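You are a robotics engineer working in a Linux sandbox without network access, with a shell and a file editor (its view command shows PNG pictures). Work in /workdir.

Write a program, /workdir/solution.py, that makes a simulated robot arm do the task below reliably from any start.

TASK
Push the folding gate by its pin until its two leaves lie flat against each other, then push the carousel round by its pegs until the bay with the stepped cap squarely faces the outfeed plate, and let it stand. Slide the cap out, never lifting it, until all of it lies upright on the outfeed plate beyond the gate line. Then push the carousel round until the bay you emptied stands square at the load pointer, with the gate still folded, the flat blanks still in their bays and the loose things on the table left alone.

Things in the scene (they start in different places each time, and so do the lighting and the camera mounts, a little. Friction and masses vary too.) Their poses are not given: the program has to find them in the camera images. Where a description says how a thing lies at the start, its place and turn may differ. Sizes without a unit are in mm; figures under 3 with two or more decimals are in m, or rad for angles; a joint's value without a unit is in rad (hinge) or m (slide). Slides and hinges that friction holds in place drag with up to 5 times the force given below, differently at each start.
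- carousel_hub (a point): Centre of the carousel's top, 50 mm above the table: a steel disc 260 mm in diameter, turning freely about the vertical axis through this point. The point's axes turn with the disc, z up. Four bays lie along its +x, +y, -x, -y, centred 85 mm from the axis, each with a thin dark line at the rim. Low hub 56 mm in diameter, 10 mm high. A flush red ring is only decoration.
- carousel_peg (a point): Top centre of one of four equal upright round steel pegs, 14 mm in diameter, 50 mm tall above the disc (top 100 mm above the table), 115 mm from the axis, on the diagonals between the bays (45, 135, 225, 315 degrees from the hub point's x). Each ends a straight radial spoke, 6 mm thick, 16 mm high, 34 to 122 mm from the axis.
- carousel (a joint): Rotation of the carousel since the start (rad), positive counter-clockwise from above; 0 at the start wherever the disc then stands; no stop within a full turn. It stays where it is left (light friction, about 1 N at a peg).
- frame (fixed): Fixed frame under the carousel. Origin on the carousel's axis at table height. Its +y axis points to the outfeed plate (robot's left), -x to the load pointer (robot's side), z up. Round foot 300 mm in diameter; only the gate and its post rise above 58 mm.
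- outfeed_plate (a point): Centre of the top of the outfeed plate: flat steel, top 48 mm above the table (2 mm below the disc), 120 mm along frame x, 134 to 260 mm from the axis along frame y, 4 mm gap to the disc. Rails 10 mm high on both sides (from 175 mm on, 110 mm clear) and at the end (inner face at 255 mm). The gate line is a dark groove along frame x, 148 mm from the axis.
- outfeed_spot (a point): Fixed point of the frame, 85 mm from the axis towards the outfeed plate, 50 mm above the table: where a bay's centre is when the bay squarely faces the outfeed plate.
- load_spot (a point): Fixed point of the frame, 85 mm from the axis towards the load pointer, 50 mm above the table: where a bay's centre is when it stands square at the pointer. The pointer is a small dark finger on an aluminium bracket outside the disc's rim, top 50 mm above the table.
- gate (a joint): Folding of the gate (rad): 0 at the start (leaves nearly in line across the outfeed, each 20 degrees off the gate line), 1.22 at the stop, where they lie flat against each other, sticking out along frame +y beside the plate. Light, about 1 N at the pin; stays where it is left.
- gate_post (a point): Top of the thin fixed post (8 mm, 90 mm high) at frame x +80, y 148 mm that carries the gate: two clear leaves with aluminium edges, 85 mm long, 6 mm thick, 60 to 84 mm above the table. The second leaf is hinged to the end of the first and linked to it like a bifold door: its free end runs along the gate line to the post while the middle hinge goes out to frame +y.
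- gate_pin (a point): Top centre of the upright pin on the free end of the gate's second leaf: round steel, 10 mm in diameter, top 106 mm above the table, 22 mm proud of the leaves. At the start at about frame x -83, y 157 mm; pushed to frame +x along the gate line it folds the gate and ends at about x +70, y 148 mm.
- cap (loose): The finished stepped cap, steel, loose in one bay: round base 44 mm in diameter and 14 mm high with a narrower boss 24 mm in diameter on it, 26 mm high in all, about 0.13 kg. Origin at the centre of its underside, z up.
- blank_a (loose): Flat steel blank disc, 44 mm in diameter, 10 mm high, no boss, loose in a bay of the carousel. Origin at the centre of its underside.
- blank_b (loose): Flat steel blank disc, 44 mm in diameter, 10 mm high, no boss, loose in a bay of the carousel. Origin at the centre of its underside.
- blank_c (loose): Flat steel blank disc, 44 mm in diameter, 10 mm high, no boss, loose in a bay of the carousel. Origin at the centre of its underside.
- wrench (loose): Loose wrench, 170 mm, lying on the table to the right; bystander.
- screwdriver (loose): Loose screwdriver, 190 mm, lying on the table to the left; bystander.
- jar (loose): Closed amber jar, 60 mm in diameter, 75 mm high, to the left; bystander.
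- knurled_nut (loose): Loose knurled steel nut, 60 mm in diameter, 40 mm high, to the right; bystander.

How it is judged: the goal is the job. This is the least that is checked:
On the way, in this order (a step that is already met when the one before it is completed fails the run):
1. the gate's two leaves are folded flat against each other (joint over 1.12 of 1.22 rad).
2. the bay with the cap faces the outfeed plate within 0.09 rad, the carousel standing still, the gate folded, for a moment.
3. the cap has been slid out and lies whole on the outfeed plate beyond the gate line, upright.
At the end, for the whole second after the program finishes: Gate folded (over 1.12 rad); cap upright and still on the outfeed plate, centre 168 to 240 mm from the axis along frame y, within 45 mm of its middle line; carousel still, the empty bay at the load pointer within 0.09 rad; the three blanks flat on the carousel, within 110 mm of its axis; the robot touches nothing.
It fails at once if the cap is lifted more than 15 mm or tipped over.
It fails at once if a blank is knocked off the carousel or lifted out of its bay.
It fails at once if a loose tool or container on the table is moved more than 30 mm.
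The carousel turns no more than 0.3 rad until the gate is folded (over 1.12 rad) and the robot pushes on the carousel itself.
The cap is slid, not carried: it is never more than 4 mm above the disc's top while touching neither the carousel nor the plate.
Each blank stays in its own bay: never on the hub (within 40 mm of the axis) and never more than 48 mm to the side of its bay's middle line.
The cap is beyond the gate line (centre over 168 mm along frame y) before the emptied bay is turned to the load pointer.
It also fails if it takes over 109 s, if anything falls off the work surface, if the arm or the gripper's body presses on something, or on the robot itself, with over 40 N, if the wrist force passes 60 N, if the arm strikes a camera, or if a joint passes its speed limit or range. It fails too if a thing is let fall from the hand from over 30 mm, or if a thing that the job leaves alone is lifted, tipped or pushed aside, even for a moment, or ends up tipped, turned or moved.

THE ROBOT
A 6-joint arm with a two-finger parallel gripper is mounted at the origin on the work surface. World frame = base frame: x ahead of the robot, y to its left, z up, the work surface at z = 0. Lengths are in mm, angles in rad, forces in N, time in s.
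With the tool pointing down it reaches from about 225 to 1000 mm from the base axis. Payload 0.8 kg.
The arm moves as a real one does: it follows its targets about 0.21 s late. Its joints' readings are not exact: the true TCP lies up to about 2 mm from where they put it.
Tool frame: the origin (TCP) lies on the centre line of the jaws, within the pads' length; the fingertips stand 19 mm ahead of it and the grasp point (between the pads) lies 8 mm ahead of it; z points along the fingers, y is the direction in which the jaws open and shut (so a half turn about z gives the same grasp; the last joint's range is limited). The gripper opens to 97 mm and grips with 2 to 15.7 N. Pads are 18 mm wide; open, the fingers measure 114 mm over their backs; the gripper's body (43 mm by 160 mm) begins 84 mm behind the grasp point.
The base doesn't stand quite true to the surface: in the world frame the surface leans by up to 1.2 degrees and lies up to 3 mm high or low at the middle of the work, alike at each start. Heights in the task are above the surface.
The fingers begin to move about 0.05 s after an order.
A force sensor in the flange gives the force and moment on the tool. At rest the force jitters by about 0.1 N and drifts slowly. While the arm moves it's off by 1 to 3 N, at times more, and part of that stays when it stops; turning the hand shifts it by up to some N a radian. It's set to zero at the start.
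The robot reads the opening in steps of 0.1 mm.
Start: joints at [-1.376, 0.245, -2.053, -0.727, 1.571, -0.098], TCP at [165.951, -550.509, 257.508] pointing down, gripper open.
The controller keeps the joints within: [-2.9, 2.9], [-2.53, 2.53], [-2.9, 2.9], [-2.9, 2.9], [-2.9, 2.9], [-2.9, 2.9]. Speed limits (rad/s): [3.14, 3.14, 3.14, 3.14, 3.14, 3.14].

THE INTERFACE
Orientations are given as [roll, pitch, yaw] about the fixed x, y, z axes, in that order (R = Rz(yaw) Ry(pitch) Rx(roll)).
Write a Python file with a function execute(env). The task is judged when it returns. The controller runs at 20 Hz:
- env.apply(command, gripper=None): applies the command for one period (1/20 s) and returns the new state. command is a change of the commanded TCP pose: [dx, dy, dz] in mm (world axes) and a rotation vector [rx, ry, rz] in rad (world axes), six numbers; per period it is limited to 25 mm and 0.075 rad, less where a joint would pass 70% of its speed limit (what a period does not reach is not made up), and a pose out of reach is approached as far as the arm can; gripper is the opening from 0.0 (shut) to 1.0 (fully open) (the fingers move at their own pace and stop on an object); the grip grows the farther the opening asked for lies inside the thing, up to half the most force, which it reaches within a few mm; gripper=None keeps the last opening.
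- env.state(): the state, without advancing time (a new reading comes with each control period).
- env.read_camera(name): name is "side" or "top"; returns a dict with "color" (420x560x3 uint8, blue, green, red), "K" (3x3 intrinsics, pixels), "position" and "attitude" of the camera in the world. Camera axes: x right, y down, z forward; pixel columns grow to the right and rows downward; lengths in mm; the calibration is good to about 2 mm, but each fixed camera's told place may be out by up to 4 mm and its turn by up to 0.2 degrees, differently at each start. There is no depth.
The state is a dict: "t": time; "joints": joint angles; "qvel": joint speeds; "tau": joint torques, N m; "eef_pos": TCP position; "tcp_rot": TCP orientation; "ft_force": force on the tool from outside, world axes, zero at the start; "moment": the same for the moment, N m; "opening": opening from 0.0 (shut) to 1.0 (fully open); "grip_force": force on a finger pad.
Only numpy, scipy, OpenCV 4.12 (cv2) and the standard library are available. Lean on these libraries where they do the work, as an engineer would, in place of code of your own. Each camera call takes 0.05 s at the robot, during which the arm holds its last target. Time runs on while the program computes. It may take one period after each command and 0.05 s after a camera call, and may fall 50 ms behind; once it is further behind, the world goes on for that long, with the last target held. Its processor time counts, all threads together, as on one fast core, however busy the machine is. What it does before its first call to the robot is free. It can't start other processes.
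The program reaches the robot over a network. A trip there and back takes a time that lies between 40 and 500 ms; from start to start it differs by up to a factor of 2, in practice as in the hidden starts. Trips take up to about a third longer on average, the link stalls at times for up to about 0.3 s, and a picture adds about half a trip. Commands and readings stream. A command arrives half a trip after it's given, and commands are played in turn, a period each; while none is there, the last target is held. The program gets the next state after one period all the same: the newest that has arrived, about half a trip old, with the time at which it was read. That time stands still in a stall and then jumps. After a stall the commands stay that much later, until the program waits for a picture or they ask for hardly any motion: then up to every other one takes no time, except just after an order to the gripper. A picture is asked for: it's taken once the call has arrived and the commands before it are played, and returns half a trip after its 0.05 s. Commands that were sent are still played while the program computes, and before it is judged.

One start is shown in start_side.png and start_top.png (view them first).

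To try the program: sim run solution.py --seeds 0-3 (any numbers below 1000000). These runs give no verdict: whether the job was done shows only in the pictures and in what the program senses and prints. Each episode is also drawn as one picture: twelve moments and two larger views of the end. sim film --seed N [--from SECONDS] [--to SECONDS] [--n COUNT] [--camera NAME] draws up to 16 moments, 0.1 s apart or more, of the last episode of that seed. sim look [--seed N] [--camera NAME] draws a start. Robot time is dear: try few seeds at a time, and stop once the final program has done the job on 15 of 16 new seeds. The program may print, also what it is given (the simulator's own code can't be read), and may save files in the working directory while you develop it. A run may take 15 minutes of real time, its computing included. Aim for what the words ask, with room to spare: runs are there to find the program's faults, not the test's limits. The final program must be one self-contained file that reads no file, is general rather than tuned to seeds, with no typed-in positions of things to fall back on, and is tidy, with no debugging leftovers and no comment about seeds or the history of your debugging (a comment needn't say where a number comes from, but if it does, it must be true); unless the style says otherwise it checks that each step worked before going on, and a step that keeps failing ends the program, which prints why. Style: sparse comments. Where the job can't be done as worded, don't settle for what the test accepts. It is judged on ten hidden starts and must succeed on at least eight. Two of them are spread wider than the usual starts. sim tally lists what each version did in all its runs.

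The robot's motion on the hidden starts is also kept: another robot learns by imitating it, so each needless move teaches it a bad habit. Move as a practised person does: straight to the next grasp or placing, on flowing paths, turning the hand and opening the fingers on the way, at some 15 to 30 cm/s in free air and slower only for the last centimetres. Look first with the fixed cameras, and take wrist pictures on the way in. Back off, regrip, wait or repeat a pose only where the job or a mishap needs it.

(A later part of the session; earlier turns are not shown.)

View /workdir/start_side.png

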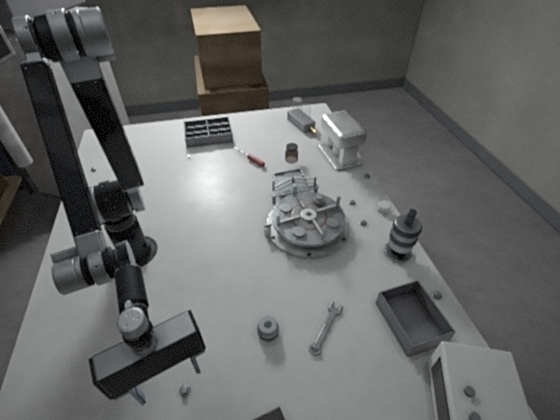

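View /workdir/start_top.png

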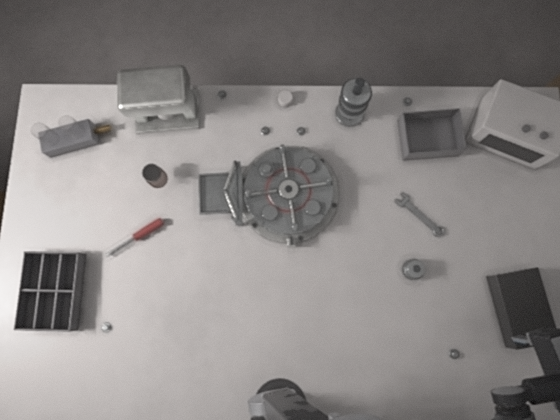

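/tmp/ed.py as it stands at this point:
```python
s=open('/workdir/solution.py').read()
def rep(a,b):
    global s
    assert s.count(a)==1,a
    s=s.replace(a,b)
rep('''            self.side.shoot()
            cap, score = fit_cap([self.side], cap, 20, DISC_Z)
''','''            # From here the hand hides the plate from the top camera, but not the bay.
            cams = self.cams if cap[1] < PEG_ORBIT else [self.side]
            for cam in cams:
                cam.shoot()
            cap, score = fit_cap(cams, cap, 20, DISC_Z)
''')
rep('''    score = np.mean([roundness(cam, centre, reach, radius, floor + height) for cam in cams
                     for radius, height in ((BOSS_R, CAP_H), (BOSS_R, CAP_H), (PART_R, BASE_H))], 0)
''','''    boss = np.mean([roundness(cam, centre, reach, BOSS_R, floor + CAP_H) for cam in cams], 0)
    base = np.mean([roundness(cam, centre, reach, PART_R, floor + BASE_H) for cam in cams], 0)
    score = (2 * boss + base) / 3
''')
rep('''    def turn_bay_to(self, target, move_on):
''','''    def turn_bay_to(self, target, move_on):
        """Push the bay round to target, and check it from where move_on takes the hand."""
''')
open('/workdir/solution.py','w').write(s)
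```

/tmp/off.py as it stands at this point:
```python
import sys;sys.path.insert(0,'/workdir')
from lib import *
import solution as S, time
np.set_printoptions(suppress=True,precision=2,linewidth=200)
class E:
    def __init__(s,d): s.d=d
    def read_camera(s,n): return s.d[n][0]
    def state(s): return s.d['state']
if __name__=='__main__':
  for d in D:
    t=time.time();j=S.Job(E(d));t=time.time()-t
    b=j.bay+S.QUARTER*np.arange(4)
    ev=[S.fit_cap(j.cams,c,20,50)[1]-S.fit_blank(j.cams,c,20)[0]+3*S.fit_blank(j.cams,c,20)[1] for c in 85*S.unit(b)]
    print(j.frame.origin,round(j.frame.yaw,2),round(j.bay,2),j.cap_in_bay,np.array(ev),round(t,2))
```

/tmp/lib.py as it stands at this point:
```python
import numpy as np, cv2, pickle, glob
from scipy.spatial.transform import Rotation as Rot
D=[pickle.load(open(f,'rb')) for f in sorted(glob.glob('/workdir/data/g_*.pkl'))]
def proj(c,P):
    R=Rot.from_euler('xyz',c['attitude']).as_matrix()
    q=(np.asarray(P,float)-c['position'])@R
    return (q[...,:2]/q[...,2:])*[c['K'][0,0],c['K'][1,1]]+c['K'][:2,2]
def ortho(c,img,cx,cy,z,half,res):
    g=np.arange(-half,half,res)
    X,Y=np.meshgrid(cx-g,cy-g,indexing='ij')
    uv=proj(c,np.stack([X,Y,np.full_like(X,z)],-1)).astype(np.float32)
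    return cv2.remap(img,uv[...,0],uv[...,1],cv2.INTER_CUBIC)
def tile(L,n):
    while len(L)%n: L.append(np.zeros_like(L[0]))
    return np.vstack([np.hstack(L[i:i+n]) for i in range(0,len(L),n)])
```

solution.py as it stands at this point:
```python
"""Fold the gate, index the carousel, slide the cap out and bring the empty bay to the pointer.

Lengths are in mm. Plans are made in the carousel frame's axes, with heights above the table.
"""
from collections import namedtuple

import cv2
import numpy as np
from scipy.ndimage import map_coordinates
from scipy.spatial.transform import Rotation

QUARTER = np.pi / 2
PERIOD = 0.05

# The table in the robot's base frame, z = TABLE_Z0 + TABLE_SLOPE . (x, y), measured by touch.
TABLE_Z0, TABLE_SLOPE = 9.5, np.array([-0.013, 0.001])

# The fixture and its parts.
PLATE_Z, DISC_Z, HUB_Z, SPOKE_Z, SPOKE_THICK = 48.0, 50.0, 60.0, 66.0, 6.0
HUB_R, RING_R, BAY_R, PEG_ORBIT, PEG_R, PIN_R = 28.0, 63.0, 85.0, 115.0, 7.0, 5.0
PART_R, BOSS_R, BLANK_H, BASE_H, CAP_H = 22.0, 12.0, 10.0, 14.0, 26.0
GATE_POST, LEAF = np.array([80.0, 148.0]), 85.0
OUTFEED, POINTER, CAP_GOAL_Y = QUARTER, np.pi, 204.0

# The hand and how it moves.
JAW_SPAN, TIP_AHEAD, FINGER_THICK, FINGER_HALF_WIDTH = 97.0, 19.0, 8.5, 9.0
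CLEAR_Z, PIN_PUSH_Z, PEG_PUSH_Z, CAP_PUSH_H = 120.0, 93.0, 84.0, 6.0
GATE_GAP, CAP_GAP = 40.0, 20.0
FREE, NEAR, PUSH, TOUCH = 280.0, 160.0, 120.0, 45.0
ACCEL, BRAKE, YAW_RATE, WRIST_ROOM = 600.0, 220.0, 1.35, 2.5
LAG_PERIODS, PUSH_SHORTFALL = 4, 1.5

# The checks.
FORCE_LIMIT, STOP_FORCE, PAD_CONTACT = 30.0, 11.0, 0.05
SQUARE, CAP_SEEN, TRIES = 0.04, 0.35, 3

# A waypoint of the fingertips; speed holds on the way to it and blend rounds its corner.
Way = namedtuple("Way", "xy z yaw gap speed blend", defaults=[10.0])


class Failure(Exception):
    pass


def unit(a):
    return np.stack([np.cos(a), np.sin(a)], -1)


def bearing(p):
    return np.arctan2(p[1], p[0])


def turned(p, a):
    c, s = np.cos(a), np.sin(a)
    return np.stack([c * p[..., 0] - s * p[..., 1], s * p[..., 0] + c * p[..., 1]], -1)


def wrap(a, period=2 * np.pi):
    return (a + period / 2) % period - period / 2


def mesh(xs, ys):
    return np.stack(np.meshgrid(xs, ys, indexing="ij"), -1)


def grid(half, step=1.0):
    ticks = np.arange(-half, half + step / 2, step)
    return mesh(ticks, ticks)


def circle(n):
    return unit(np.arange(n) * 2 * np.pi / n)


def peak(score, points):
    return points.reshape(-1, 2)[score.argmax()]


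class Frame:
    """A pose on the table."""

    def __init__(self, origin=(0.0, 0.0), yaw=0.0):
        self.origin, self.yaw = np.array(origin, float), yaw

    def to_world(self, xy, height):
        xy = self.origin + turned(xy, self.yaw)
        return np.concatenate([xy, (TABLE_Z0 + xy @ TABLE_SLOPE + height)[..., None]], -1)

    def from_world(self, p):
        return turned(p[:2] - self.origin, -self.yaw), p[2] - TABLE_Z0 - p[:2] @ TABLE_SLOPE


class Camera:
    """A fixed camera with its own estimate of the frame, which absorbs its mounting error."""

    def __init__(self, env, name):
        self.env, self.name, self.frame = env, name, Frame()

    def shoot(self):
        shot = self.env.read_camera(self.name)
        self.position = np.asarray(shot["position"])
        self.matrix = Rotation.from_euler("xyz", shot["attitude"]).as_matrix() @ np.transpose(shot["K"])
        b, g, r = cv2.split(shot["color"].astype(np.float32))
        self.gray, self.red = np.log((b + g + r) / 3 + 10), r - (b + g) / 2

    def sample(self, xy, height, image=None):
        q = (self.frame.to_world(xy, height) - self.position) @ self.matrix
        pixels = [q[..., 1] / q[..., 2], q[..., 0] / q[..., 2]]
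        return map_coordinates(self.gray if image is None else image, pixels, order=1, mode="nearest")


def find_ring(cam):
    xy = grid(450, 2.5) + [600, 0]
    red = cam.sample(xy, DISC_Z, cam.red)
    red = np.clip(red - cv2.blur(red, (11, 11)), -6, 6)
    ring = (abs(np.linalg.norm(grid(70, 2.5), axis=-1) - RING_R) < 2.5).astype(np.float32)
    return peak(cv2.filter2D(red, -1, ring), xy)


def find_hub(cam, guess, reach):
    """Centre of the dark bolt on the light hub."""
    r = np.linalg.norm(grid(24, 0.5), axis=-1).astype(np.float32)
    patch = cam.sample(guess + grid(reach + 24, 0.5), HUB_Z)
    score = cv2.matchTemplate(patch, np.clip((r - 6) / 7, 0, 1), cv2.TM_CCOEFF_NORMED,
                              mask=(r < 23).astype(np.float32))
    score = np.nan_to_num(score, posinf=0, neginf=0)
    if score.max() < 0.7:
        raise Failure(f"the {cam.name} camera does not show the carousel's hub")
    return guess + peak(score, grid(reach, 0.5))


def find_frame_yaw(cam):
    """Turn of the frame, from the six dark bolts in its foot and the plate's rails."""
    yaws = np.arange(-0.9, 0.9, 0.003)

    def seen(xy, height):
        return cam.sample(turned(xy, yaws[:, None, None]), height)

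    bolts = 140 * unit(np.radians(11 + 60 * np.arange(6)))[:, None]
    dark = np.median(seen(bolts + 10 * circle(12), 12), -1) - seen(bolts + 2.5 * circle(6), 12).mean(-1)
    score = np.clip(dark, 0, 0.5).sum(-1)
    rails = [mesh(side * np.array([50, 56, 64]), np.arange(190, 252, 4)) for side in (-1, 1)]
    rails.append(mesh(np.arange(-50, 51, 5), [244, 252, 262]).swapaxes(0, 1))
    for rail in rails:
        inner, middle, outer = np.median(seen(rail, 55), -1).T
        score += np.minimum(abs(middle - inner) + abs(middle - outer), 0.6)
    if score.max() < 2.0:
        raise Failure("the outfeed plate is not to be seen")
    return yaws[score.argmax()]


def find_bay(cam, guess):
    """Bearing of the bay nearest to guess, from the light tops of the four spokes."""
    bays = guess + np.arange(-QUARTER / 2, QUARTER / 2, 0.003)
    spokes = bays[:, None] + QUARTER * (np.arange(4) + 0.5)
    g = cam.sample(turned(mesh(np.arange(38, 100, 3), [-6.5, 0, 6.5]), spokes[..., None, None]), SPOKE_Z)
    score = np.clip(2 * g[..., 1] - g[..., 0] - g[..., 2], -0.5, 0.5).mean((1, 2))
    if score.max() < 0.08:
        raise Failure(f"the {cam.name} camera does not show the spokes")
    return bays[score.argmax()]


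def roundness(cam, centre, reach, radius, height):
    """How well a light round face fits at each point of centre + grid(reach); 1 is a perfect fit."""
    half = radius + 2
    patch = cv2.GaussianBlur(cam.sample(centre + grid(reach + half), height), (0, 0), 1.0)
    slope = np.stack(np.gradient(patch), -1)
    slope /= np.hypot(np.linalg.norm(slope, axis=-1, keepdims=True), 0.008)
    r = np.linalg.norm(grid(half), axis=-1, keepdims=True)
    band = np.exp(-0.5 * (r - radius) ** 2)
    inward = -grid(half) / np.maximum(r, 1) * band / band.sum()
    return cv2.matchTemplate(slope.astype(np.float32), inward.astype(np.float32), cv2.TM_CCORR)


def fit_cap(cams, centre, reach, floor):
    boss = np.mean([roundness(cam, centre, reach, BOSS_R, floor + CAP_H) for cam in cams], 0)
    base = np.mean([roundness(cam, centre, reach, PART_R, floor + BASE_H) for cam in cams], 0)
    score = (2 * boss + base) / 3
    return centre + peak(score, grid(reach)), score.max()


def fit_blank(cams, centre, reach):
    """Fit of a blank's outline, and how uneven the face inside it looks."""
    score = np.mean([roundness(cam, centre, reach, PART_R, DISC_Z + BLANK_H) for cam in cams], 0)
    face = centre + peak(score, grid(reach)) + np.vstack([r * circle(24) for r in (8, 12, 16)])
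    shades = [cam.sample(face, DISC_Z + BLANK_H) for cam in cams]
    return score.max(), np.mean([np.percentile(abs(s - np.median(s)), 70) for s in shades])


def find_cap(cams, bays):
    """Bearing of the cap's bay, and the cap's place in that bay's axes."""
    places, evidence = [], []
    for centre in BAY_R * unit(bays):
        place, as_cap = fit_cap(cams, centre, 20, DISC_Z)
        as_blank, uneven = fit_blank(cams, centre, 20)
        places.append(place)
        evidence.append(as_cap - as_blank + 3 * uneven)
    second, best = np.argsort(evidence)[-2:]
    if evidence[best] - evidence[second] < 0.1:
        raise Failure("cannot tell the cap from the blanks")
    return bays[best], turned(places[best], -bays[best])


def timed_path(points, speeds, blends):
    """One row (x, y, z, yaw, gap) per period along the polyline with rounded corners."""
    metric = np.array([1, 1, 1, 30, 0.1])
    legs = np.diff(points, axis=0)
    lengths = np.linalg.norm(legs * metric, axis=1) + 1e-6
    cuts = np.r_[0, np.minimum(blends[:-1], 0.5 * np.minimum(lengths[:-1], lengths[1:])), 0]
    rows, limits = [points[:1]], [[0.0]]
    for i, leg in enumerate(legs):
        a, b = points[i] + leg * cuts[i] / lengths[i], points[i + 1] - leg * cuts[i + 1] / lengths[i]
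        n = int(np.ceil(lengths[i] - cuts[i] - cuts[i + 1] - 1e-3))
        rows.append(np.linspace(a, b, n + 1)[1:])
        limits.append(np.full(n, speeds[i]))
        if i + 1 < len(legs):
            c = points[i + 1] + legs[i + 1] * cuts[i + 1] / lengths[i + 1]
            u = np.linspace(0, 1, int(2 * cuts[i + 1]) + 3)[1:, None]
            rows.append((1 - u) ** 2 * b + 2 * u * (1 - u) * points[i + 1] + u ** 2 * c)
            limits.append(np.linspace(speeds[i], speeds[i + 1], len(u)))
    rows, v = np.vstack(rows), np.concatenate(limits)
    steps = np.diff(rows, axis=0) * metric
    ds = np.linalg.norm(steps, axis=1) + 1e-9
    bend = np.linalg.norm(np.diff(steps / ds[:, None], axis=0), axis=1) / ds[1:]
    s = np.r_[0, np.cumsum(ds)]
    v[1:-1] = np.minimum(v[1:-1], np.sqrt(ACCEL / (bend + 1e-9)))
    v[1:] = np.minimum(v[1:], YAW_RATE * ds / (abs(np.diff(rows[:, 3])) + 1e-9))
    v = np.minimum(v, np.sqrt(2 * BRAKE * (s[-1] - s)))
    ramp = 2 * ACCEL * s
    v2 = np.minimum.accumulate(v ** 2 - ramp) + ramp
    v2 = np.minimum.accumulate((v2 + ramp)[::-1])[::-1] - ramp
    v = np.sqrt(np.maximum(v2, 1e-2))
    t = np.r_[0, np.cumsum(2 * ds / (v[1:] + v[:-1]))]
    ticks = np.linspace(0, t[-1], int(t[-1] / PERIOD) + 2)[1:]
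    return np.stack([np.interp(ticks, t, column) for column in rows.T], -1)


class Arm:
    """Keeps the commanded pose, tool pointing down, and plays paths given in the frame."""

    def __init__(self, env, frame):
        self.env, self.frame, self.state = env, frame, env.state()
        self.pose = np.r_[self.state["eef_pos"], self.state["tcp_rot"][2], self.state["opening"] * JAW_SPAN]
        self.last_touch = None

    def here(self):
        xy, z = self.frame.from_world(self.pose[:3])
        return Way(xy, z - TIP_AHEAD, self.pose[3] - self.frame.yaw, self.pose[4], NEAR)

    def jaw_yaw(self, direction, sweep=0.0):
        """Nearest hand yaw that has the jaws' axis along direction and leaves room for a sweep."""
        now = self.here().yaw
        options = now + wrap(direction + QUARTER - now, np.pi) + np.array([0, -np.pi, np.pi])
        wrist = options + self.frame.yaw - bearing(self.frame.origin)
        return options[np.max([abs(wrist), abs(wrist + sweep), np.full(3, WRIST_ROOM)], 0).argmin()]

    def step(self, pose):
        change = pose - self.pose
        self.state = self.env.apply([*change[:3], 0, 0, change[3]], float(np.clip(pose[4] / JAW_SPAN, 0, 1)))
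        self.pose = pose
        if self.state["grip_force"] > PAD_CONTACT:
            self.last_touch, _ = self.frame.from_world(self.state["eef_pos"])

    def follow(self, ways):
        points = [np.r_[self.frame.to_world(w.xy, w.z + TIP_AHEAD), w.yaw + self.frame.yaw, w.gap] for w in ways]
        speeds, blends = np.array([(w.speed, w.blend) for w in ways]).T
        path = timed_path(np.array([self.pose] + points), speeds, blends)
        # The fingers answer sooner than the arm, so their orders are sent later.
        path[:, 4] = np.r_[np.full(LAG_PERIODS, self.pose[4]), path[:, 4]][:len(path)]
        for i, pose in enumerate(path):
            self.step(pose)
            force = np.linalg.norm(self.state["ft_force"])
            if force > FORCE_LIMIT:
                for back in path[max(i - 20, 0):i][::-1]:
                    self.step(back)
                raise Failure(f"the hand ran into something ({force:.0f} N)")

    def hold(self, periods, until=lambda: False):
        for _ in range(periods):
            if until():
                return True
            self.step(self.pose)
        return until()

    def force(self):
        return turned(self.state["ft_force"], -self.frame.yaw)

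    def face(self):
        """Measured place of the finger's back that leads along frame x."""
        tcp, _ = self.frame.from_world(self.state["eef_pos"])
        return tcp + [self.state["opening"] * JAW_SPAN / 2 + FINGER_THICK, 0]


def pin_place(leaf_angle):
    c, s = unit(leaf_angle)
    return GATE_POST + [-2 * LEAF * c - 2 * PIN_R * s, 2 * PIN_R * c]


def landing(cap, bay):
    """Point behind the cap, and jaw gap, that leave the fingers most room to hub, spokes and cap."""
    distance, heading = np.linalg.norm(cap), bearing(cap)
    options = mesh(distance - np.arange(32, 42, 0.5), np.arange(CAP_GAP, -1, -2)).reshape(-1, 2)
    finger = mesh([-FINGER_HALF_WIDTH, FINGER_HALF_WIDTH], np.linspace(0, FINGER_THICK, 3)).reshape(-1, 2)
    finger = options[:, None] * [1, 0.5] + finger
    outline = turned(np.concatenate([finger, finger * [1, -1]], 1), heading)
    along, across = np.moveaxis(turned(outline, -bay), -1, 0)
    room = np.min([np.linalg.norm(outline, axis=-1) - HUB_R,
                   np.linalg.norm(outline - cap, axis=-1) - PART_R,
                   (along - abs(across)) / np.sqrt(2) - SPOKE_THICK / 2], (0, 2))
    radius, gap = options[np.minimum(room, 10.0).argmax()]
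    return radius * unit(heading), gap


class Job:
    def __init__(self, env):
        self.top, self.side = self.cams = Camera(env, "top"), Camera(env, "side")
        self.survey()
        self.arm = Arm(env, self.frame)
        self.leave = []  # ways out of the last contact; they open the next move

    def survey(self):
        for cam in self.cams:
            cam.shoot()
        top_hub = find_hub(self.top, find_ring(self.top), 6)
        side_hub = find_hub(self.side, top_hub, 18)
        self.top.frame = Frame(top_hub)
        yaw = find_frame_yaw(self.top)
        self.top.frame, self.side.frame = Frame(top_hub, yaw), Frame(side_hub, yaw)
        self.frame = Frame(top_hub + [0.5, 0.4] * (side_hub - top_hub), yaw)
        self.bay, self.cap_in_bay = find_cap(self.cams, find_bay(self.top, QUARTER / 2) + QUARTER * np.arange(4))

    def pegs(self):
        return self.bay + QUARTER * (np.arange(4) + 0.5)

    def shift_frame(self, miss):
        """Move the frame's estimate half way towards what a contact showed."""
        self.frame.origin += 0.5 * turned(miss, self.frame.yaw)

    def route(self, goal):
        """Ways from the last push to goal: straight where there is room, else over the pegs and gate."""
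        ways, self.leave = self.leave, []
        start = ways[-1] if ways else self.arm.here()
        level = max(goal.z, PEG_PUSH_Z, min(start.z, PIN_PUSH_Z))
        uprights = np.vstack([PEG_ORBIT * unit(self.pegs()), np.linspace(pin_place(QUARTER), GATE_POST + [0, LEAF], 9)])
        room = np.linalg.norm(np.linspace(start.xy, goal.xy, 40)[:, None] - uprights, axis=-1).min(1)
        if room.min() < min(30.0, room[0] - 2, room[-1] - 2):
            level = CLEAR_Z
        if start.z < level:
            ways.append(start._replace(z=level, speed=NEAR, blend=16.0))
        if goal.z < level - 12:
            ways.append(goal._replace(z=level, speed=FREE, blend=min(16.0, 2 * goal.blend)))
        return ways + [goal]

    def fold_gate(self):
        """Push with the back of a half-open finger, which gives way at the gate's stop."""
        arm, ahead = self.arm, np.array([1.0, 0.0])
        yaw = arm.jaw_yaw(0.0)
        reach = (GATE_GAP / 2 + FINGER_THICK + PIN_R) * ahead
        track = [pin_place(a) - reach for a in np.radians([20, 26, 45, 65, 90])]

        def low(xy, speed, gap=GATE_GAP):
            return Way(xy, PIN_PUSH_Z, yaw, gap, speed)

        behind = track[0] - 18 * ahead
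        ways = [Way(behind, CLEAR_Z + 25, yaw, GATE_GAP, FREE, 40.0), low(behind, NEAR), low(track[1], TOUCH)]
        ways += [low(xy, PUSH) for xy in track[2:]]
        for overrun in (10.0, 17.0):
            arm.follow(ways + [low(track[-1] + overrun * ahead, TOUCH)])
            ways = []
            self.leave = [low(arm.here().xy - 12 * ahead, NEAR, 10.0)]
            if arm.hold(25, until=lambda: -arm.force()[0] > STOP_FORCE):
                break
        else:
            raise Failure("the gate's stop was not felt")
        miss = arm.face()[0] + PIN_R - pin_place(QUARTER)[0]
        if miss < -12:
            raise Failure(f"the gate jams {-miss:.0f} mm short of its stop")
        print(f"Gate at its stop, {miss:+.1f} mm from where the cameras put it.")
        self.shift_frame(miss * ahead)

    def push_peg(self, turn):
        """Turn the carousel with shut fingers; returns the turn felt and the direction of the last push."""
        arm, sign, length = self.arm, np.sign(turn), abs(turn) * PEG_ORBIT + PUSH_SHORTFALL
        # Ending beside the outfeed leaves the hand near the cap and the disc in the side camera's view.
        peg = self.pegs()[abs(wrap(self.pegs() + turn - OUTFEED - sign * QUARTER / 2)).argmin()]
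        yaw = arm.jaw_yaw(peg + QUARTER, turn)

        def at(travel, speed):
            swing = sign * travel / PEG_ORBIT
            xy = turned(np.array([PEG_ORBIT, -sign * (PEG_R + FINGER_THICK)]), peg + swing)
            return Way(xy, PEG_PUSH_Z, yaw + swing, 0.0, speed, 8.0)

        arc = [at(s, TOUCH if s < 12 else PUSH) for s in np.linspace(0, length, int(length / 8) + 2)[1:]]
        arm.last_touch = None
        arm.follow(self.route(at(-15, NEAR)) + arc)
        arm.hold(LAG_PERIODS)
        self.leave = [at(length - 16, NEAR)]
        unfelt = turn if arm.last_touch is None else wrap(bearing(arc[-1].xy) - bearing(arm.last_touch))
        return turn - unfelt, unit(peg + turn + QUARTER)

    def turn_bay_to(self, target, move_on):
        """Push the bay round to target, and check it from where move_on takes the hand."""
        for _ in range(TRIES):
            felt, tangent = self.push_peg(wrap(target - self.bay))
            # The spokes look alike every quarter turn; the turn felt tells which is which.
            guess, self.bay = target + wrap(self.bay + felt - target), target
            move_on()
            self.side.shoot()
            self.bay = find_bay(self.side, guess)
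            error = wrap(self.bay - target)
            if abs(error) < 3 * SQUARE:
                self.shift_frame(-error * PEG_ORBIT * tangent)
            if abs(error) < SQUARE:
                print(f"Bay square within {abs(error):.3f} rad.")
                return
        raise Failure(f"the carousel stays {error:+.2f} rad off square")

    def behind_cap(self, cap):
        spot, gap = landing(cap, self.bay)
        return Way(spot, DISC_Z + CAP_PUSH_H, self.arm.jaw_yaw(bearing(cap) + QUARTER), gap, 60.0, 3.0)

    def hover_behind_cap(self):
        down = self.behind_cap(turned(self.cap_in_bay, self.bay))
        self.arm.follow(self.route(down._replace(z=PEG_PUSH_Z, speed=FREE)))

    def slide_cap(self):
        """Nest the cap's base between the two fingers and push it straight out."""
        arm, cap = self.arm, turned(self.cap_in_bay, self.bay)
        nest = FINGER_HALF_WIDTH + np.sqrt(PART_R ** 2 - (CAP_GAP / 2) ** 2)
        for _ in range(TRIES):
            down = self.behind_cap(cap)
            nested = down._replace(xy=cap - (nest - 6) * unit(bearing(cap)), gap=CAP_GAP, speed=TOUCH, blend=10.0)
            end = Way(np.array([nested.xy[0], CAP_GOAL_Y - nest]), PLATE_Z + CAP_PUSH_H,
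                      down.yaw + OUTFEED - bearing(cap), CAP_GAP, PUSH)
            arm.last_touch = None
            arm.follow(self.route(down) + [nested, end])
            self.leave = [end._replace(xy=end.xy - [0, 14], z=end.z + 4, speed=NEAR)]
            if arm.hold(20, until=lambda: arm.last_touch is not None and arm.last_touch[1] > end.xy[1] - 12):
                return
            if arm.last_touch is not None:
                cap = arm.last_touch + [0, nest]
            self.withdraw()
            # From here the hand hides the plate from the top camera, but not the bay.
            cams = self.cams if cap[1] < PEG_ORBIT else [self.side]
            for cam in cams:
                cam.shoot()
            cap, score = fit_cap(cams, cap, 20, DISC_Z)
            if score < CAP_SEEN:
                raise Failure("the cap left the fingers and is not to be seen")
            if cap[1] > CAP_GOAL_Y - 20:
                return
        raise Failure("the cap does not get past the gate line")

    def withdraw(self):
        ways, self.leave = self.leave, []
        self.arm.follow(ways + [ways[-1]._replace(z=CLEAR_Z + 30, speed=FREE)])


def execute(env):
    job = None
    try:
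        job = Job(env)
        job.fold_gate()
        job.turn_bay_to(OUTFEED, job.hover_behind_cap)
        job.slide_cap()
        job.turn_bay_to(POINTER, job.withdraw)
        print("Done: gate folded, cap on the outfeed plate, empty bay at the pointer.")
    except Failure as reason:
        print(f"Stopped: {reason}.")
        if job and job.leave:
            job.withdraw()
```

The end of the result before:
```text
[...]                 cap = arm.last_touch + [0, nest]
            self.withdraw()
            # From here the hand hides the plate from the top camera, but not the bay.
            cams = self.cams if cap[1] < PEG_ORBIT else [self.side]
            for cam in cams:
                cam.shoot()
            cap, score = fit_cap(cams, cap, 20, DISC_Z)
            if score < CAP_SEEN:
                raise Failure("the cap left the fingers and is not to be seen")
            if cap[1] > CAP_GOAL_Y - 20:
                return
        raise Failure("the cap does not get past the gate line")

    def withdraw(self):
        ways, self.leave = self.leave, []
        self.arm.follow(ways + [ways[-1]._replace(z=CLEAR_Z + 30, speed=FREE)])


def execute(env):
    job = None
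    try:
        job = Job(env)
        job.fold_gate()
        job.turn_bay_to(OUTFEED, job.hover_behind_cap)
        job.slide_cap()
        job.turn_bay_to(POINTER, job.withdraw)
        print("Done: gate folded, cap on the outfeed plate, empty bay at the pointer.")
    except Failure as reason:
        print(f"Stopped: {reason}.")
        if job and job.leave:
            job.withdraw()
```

```bash
cd /workdir; cat > /tmp/ed.py <<'E'
s=open('/workdir/solution.py').read()
def rep(a,b):
    global s
    assert s.count(a)==1,a
    s=s.replace(a,b)
rep('''    ring = (abs(np.linalg.norm(grid(70, 2.5), axis=-1) - RING_R) < 2.5).astype(np.float32)
    return peak(cv2.filter2D(red, -1, ring), xy)
''','''    near = grid(70, 2.5)
    arc = (abs(np.linalg.norm(near, axis=-1) - RING_R) < 2.5) & (near.min(-1) > 0)
    quarters = [cv2.filter2D(red, -1, np.rot90(arc, k).astype(np.float32)) for k in range(4)]
    return peak(np.sort(quarters, 0)[:2].sum(0), xy)
''')
rep('def find_ring(cam):\n','def find_ring(cam):\n    """Rough centre of the red ring, which has to show all the way round."""\n')
rep('def find_bay(cam, guess):','def find_bay(cam, guess, span):')
rep('Bearing of the bay nearest to guess,','Bearing of the bay within span of guess,')
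rep('np.arange(-QUARTER / 2, QUARTER / 2, 0.003)','np.arange(-span, span, 0.003)')
rep('''        self.bay, self.cap_in_bay = find_cap(self.cams, find_bay(self.top, QUARTER / 2) + QUARTER * np.arange(4))
''','''        bays = find_bay(self.top, QUARTER / 2, QUARTER / 2) + QUARTER * np.arange(4)
        self.bay, self.cap_in_bay = find_cap(self.cams, bays)
''')
rep('find_bay(self.side, guess)','find_bay(self.side, guess, 0.45)')
rep('score.max() < 0.7:','score.max() < 0.6:')
rep('''    ramp = 2 * ACCEL * s
''','''    # Keep to ACCEL, forwards and then backwards along the path.
    ramp = 2 * ACCEL * s
''')
open('/workdir/solution.py','w').write(s)
E
python3 /tmp/ed.py; cd /tmp; python3 off.py | cut -c1-100; cat > m.py <<'E'
from rv import *
import inspect
src=inspect.getsource(S.find_bay).replace('return bays[score.argmax()]','return score.max(), score[abs(bays-bays[score.argmax()])>.15].max()');ns=dict(vars(S));exec(src,ns)
for f in sorted(glob.glob('/workdir/data/old/r_17992184[9]*.pk')+glob.glob('/workdir/data/old/r_17992185*.pk')):
    L,P,j=load(f);o=[]
    for n,i,s in P[2:4]:
        setshot(j.side,s);o+=ns['find_bay'](j.side,0,.45)
    print(np.array(o))
E
python3 m.py; cd /workdir; sim run solution.py --seeds 100-107
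```

```text
[528.5 -66.2] -0.02 4.02 [80.4   3.98] [ 0.4  -0.44 -0.34 -0.37] 0.13
[ 501.75 -169.5 ] -0.13 3.87 [80.84 -1.65] [ 0.66 -0.31 -0.37 -0.27] 0.12
[580.75   6.9 ] -0.28 2.48 [95.68  5.83] [ 0.64 -0.25 -0.31 -0.25] 0.11
[ 571.25 -138.  ] -0.19 0.84 [83.43 -2.75] [ 0.68 -0.36 -0.25 -0.32] 0.11
[580.5  46.9] -0.25 2.44 [86.87  5.52] [ 0.38 -0.28 -0.35 -0.3 ] 0.11
[582.75 -48.7 ] -0.2 4.04 [77.65 -1.98] [ 0.36 -0.33 -0.23 -0.41] 0.11
[594.75 -25.9 ] 0.23 2.23 [89.29  5.53] [ 0.58 -0.27 -0.33 -0.3 ] 0.11
[551.  -71.6] -0.09 0.83 [81.16 -7.63] [ 0.53 -0.42 -0.42 -0.41] 0.12
[543.5  36.9] 0.09 0.81 [91.77 14.67] [ 0.72 -0.42 -0.43 -0.4 ] 0.11
[529.5  48.7] 0.0 0.68 [84.48 -8.59] [ 0.26 -0.3  -0.42 -0.42] 0.12
[500.5 135.3] -0.22 0.86 [89.66  5.32] [ 0.67 -0.45 -0.41 -0.33] 0.11
[569.5 -75.7] -0.28 2.45 [86.54  1.28] [ 0.57 -0.36 -0.34 -0.25] 0.11
[515.5  28.2] -0.24 2.5 [86.6 11.2] [ 0.69 -0.42 -0.41 -0.25] 0.11
[522.5 -68.2] 0.01 0.67 [ 87.69 -11.08] [ 0.59 -0.34 -0.34 -0.29] 0.12
[ 610.25 -132.2 ] 0.21 0.72 [86.6  -2.73] [ 0.9  -0.4  -0.28 -0.33] 0.11
[556.5 134.8] -0.22 3.96 [85.83  3.51] [ 0.51 -0.35 -0.29 -0.24] 0.12
[513.25  90.2 ] 0.11 2.32 [83.64 -1.47] [ 0.37 -0.37 -0.38 -0.46] 0.11
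[518.25  -2.2 ] 0.05 0.67 [90.78 -0.75] [ 0.47 -0.36 -0.44 -0.35] 0.12
[560.75  34.5 ] -0.15 3.92 [92.77  0.8 ] [ 0.86 -0.37 -0.38 -0.15] 0.12
[521.25 -33.5 ] -0.13 3.89 [81.55 -2.26] [ 0.8  -0.32 -0.28 -0.36] 0.12
[592.25 -58.5 ] -0.27 4.03 [88.89  3.14] [ 0.66 -0.34 -0.24 -0.39] 0.12
[ 554.25 -142.4 ] 0.15 2.22 [79.4  -0.79] [ 0.54 -0.32 -0.26 -0.37] 0.11
[523.5 -38.2] -0.23 0.86 [88.6   9.65] [ 0.79 -0.25 -0.37 -0.3 ] 0.11
[581.5 -51. ] 0.17 3.81 [86.71  3.75] [ 0.43 -0.35 -0.43 -0.34] 0.12
[0.46 0.03 0.44 0.07]
[0.47 0.1  0.45 0.06]
[ 0.22  0.    0.22 -0.01]
[0.43 0.08 0.43 0.06]
[0.42 0.08 0.45 0.02]
[0.29 0.06 0.29 0.09]
seed 100: ran (20.35 s, 0.1 s of it while the program computed)
  peaks (forces smoothed over 0.04 s; joint_speed as a share of its limit): {'wrist_N': 19.68, 'joint_speed': 0.34}
  printed:
    Gate at its stop, +1.7 mm from where the cameras put it.
    Bay square within 0.025 rad.
    Bay square within 0.018 rad.
    Done: gate folded, cap on the outfeed plate, empty bay at the pointer.
seed 101: ran (20.61 s, 0.08 s of it while the program computed)
  peaks (forces smoothed over 0.04 s; joint_speed as a share of its limit): {'wrist_N': 20.17, 'joint_speed': 0.41}
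  printed:
    Gate at its stop, +0.0 mm from where the cameras put it.
    Bay square within 0.019 rad.
    Bay square within 0.006 rad.
    Done: gate folded, cap on the outfeed plate, empty bay at the pointer.
seed 102: ran (23.01 s, 0.08 s of it while the program computed)
  peaks (forces smoothed over 0.04 s; joint_speed as a share of its limit): {'wrist_N': 20.6, 'joint_speed': 0.44}
  printed:
    Gate at its stop, -1.5 mm from where the cameras put it.
    Bay square within 0.014 rad.
    Bay square within 0.006 rad.
    Done: gate folded, cap on the outfeed plate, empty bay at the pointer.
seed 103: ran (22.21 s, 0.08 s of it while the program computed)
  peaks (forces smoothed over 0.04 s; joint_speed as a share of its limit): {'wrist_N': 20.85, 'joint_speed': 0.39}
  printed:
    Gate at its stop, -3.1 mm from where the cameras put it.
    Bay square within 0.021 rad.
    Bay square within 0.031 rad.
    Done: gate folded, cap on the outfeed plate, empty bay at the pointer.
seed 104: ran (22.47 s, 0.08 s of it while the program computed)
  peaks (forces smoothed over 0.04 s; joint_speed as a share of its limit): {'wrist_N': 20.31, 'joint_speed': 0.55}
  printed:
    Gate at its stop, +4.7 mm from where the cameras put it.
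    Bay square within 0.029 rad.
    Bay square within 0.005 rad.
    Done: gate folded, cap on the outfeed plate, empty bay at the pointer.
seed 105: ran (22.72 s, 0.08 s of it while the program computed)
  peaks (forces smoothed over 0.04 s; joint_speed as a share of its limit): {'wrist_N': 19.84, 'joint_speed': 0.53}
  printed:
    Gate at its stop, -2.0 mm from where the cameras put it.
    Bay square within 0.021 rad.
    Bay square within 0.020 rad.
    Done: gate folded, cap on the outfeed plate, empty bay at the pointer.
seed 106: ran (23.22 s, 0.08 s of it while the program computed)
  peaks (forces smoothed over 0.04 s; joint_speed as a share of its limit): {'wrist_N': 20.97, 'joint_speed': 0.54}
  printed:
    Gate at its stop, -1.5 mm from where the cameras put it.
    Bay square within 0.001 rad.
    Bay square within 0.014 rad.
    Done: gate folded, cap on the outfeed plate, empty bay at the pointer.
seed 107: ran (23.42 s, 0.07 s of it while the program computed)
  peaks (forces smoothed over 0.04 s; joint_speed as a share of its limit): {'wrist_N': 19.95, 'joint_speed': 0.53}
  printed:
    Gate at its stop, -2.1 mm from where the cameras put it.
    Bay square within 0.006 rad.
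    Bay square within 0.037 rad.
    Done: gate folded, cap on the outfeed plate, empty bay at the pointer.
seed 100 drawn, picture: /workdir/pics/film_50_100.png
seed 101 drawn, picture: /workdir/pics/film_50_101.png
seed 102 drawn, picture: /workdir/pics/film_50_102.png
seed 103 drawn, picture: /workdir/pics/film_50_103.png
seed 104 drawn, picture: /workdir/pics/film_50_104.png
seed 105 drawn, picture: /workdir/pics/film_50_105.png
seed 106 drawn, picture: /workdir/pics/film_50_106.png
seed 107 drawn, picture: /workdir/pics/film_50_107.png
8 run
```

```bash
cd /workdir; sim run solution.py --seeds 108-115 | grep -v -e drawn -e printed; sim tally | tail -8; cat > /tmp/e.py <<'E'
from lib import *
for nm,rg in(('a',range(100,108)),('b',range(108,116))):
    o=[]
    for s in rg:
        im=cv2.imread(glob.glob('/workdir/pics/film_*_%d.png'%s)[0])[675:]
        a=cv2.resize(im[135:295,150:410],None,fx=2,fy=2,interpolation=cv2.INTER_CUBIC)
        b=cv2.resize(im[145:305,820:1020],None,fx=2,fy=2,interpolation=cv2.INTER_CUBIC)
        t=np.hstack([a,b]);cv2.putText(t,str(s),(5,25),0,.8,(0,255,255),2);o.append(t)
    cv2.imwrite('/tmp/%s.png'%nm,tile(o,2))
E
cd /tmp; python3 e.py
```

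View /tmp/a.png

View /tmp/b.png

```text
seed 108: ran (20.12 s, 0.08 s of it while the program computed)
  peaks (forces smoothed over 0.04 s; joint_speed as a share of its limit): {'wrist_N': 21.23, 'joint_speed': 0.39}
    Gate at its stop, -5.3 mm from where the cameras put it.
    Bay square within 0.017 rad.
    Bay square within 0.002 rad.
    Done: gate folded, cap on the outfeed plate, empty bay at the pointer.
seed 109: ran (20.12 s, 0.09 s of it while the program computed)
  peaks (forces smoothed over 0.04 s; joint_speed as a share of its limit): {'wrist_N': 20.17, 'joint_speed': 0.37}
    Gate at its stop, +0.6 mm from where the cameras put it.
    Bay square within 0.005 rad.
    Bay square within 0.023 rad.
    Done: gate folded, cap on the outfeed plate, empty bay at the pointer.
seed 110: ran (23.0 s, 0.08 s of it while the program computed)
  peaks (forces smoothed over 0.04 s; joint_speed as a share of its limit): {'wrist_N': 20.67, 'joint_speed': 0.54}
    Gate at its stop, +2.7 mm from where the cameras put it.
    Bay square within 0.015 rad.
    Bay square within 0.007 rad.
    Done: gate folded, cap on the outfeed plate, empty bay at the pointer.
seed 111: ran (20.52 s, 0.09 s of it while the program computed)
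  peaks (forces smoothed over 0.04 s; joint_speed as a share of its limit): {'wrist_N': 20.54, 'joint_speed': 0.43}
    Gate at its stop, -2.6 mm from where the cameras put it.
    Bay square within 0.005 rad.
    Bay square within 0.026 rad.
    Done: gate folded, cap on the outfeed plate, empty bay at the pointer.
seed 112: ran (23.85 s, 0.07 s of it while the program computed)
  peaks (forces smoothed over 0.04 s; joint_speed as a share of its limit): {'wrist_N': 20.88, 'joint_speed': 0.51}
    Gate at its stop, -0.2 mm from where the cameras put it.
    Bay square within 0.008 rad.
    Bay square within 0.003 rad.
    Done: gate folded, cap on the outfeed plate, empty bay at the pointer.
seed 113: ran (23.43 s, 0.07 s of it while the program computed)
  peaks (forces smoothed over 0.04 s; joint_speed as a share of its limit): {'wrist_N': 20.01, 'joint_speed': 0.54}
    Gate at its stop, -1.4 mm from where the cameras put it.
    Bay square within 0.014 rad.
    Bay square within 0.007 rad.
    Done: gate folded, cap on the outfeed plate, empty bay at the pointer.
seed 114: ran (19.67 s, 0.08 s of it while the program computed)
  peaks (forces smoothed over 0.04 s; joint_speed as a share of its limit): {'wrist_N': 20.51, 'joint_speed': 0.35}
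    Gate at its stop, -1.0 mm from where the cameras put it.
    Bay square within 0.005 rad.
    Bay square within 0.024 rad.
    Done: gate folded, cap on the outfeed plate, empty bay at the pointer.
seed 115: ran (19.35 s, 0.08 s of it while the program computed)
  peaks (forces smoothed over 0.04 s; joint_speed as a share of its limit): {'wrist_N': 20.02, 'joint_speed': 0.34}
    Gate at its stop, -1.2 mm from where the cameras put it.
    Bay square within 0.013 rad.
    Bay square within 0.006 rad.
    Done: gate folded, cap on the outfeed plate, empty bay at the pointer.
8 run
version 1, grab.py: 2 runs, on seeds 0-1; peak wrist force 0 N, highest fall 0 mm, largest shift of a thing to be left alone 0 mm
version 2, grab.py: 22 runs, on seeds 2-23; peak wrist force 0 N, highest fall 0 mm, largest shift of a thing to be left alone 0 mm
version 3, probe.py: 1 runs, on seeds 2; peak wrist force 34 N, highest fall 0 mm, largest shift of a thing to be left alone 0 mm
version 4, dev.py: 3 runs, on seeds 1-3; peak wrist force 20 N, highest fall 0 mm, largest shift of a thing to be left alone 0 mm
version 5, dev.py: 6 runs, on seeds 4-9; peak wrist force 21 N, highest fall 0 mm, largest shift of a thing to be left alone 0 mm
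version 6, dev.py: 6 runs, on seeds 10-15; peak wrist force 21 N, highest fall 0 mm, largest shift of a thing to be left alone 0 mm
version 7, fault.py: 2 runs, on seeds 16-17; peak wrist force 21 N, highest fall 0 mm, largest shift of a thing to be left alone 0 mm
version 8, solution.py as it stands: 16 runs, on seeds 100-115; peak wrist force 21 N, highest fall 0 mm, largest shift of a thing to be left alone 0 mm
```

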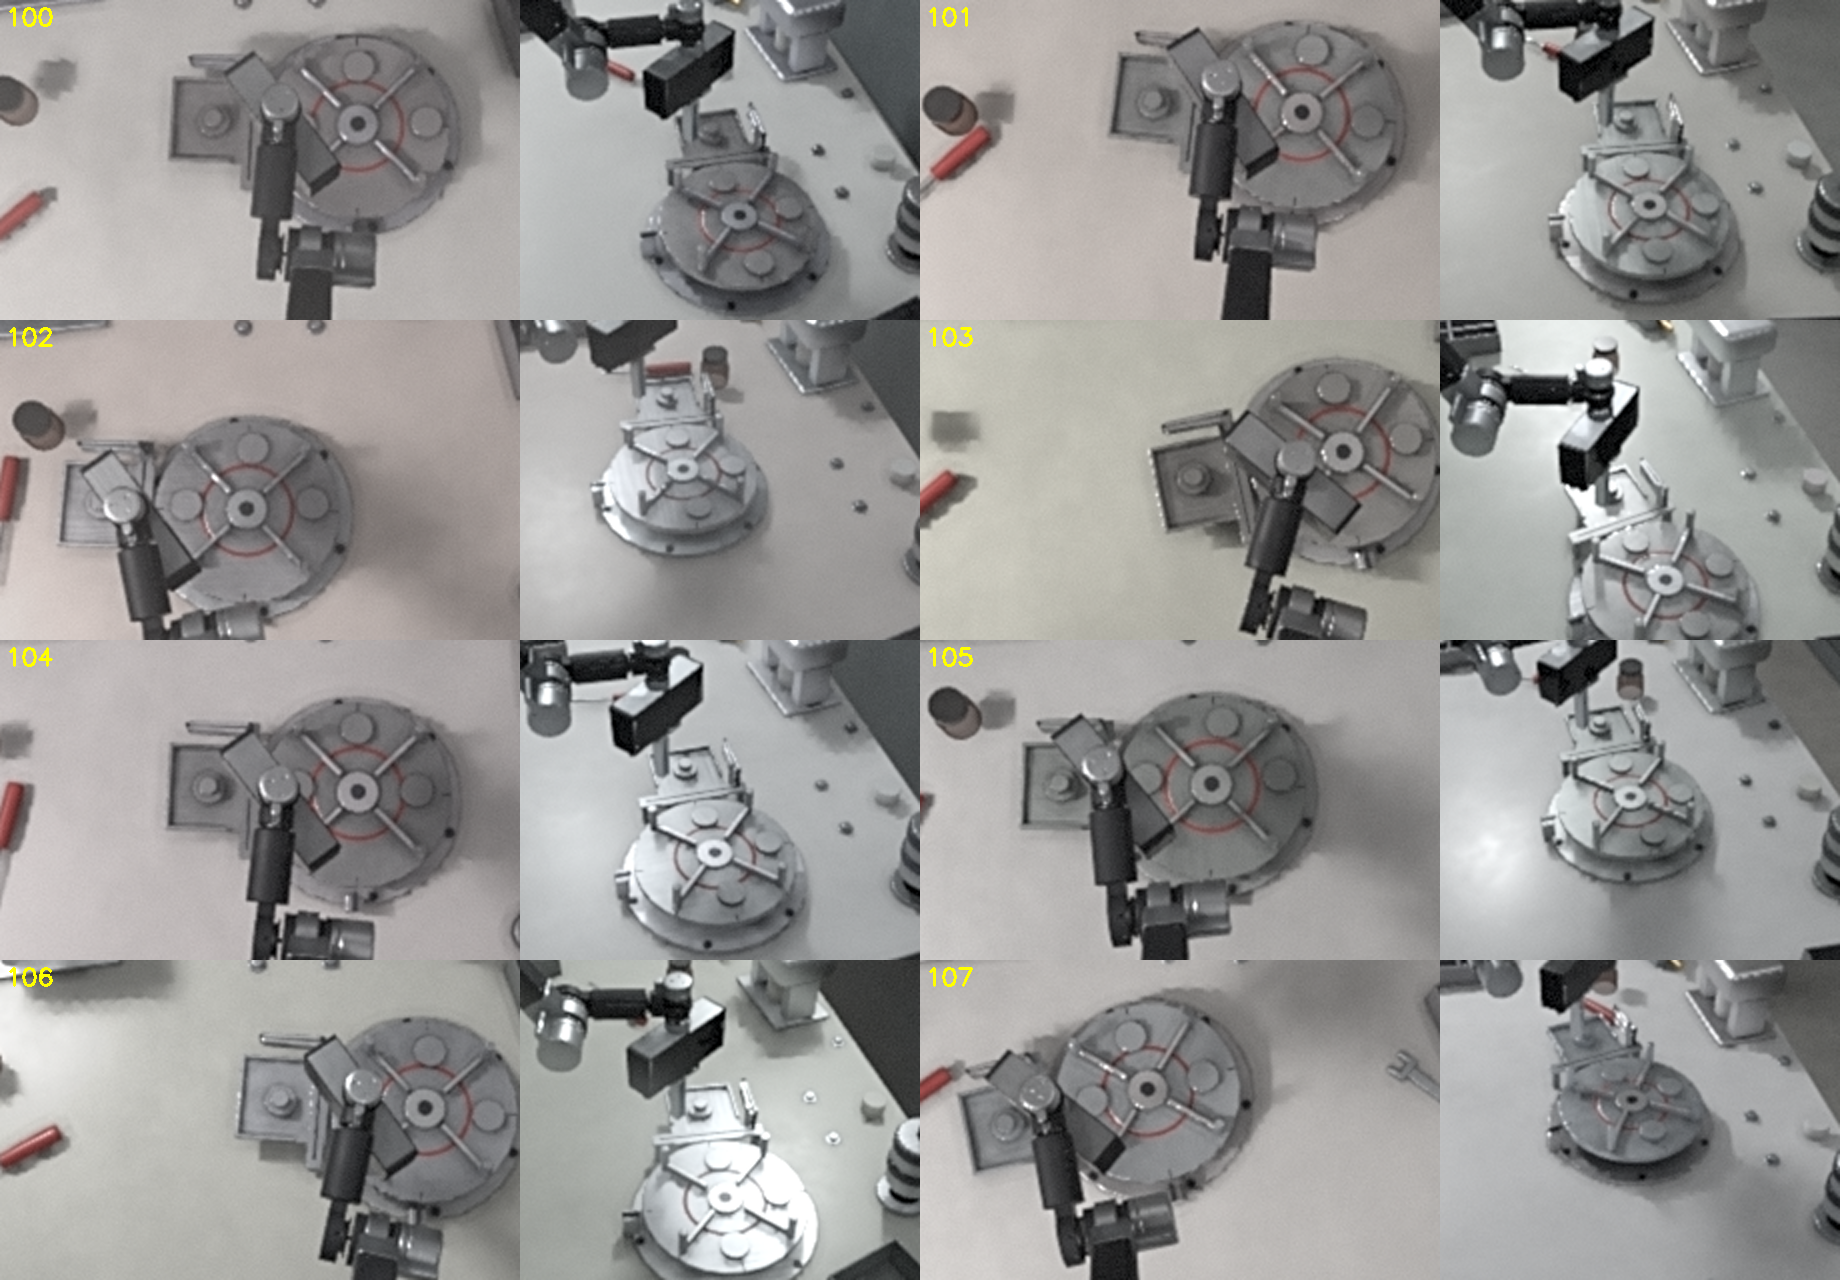

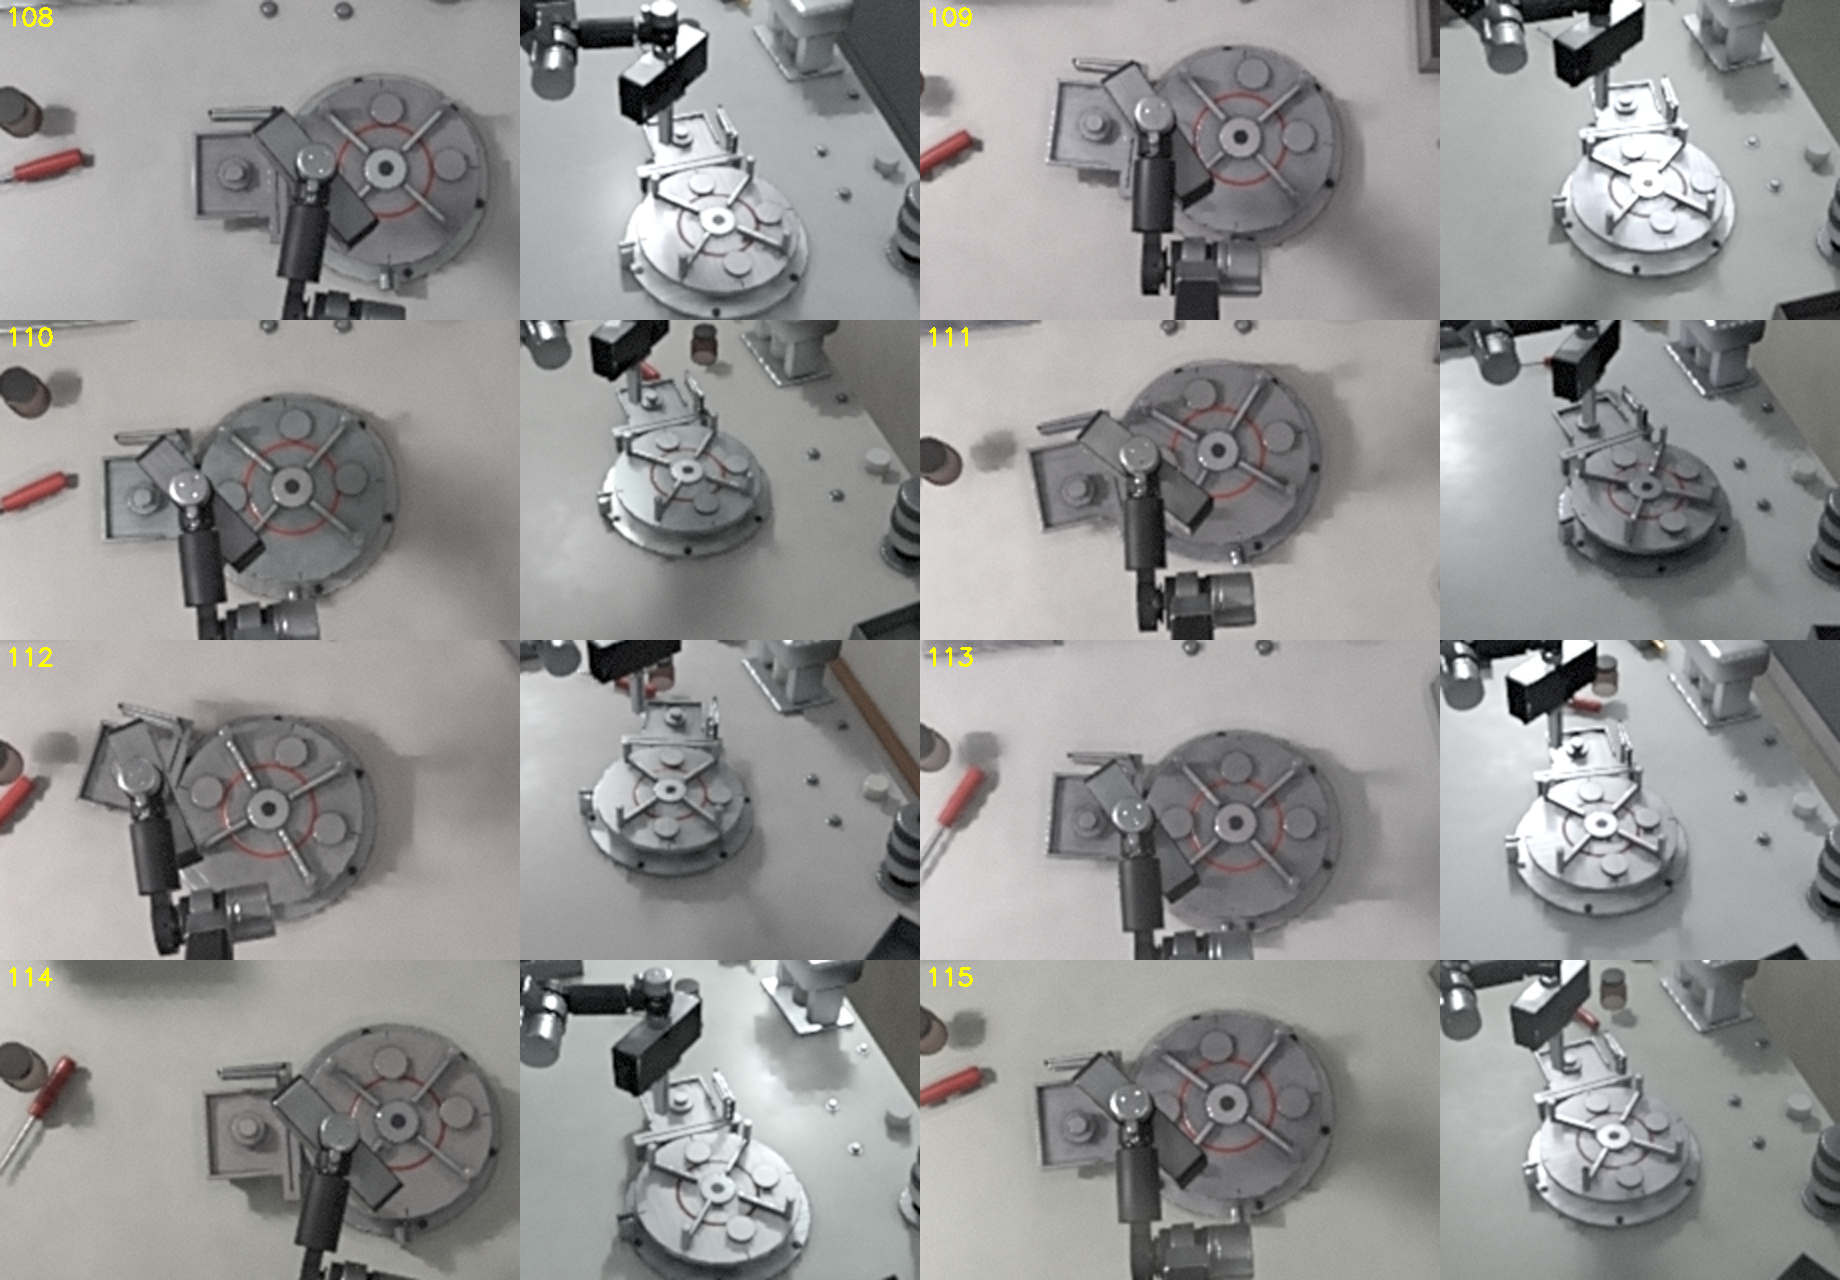

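```bash
cd /workdir; rm -rf grab.py probe.py dev.py fault.py data __pycache__; ls; grep -n -i -e seed -e 'open(' solution.py; sim tally | tail -1
```

```text
pics
solution.py
start_side.png
start_top.png
version 8, solution.py as it stands: 16 runs, on seeds 100-115; peak wrist force 21 N, highest fall 0 mm, largest shift of a thing to be left alone 0 mm
```

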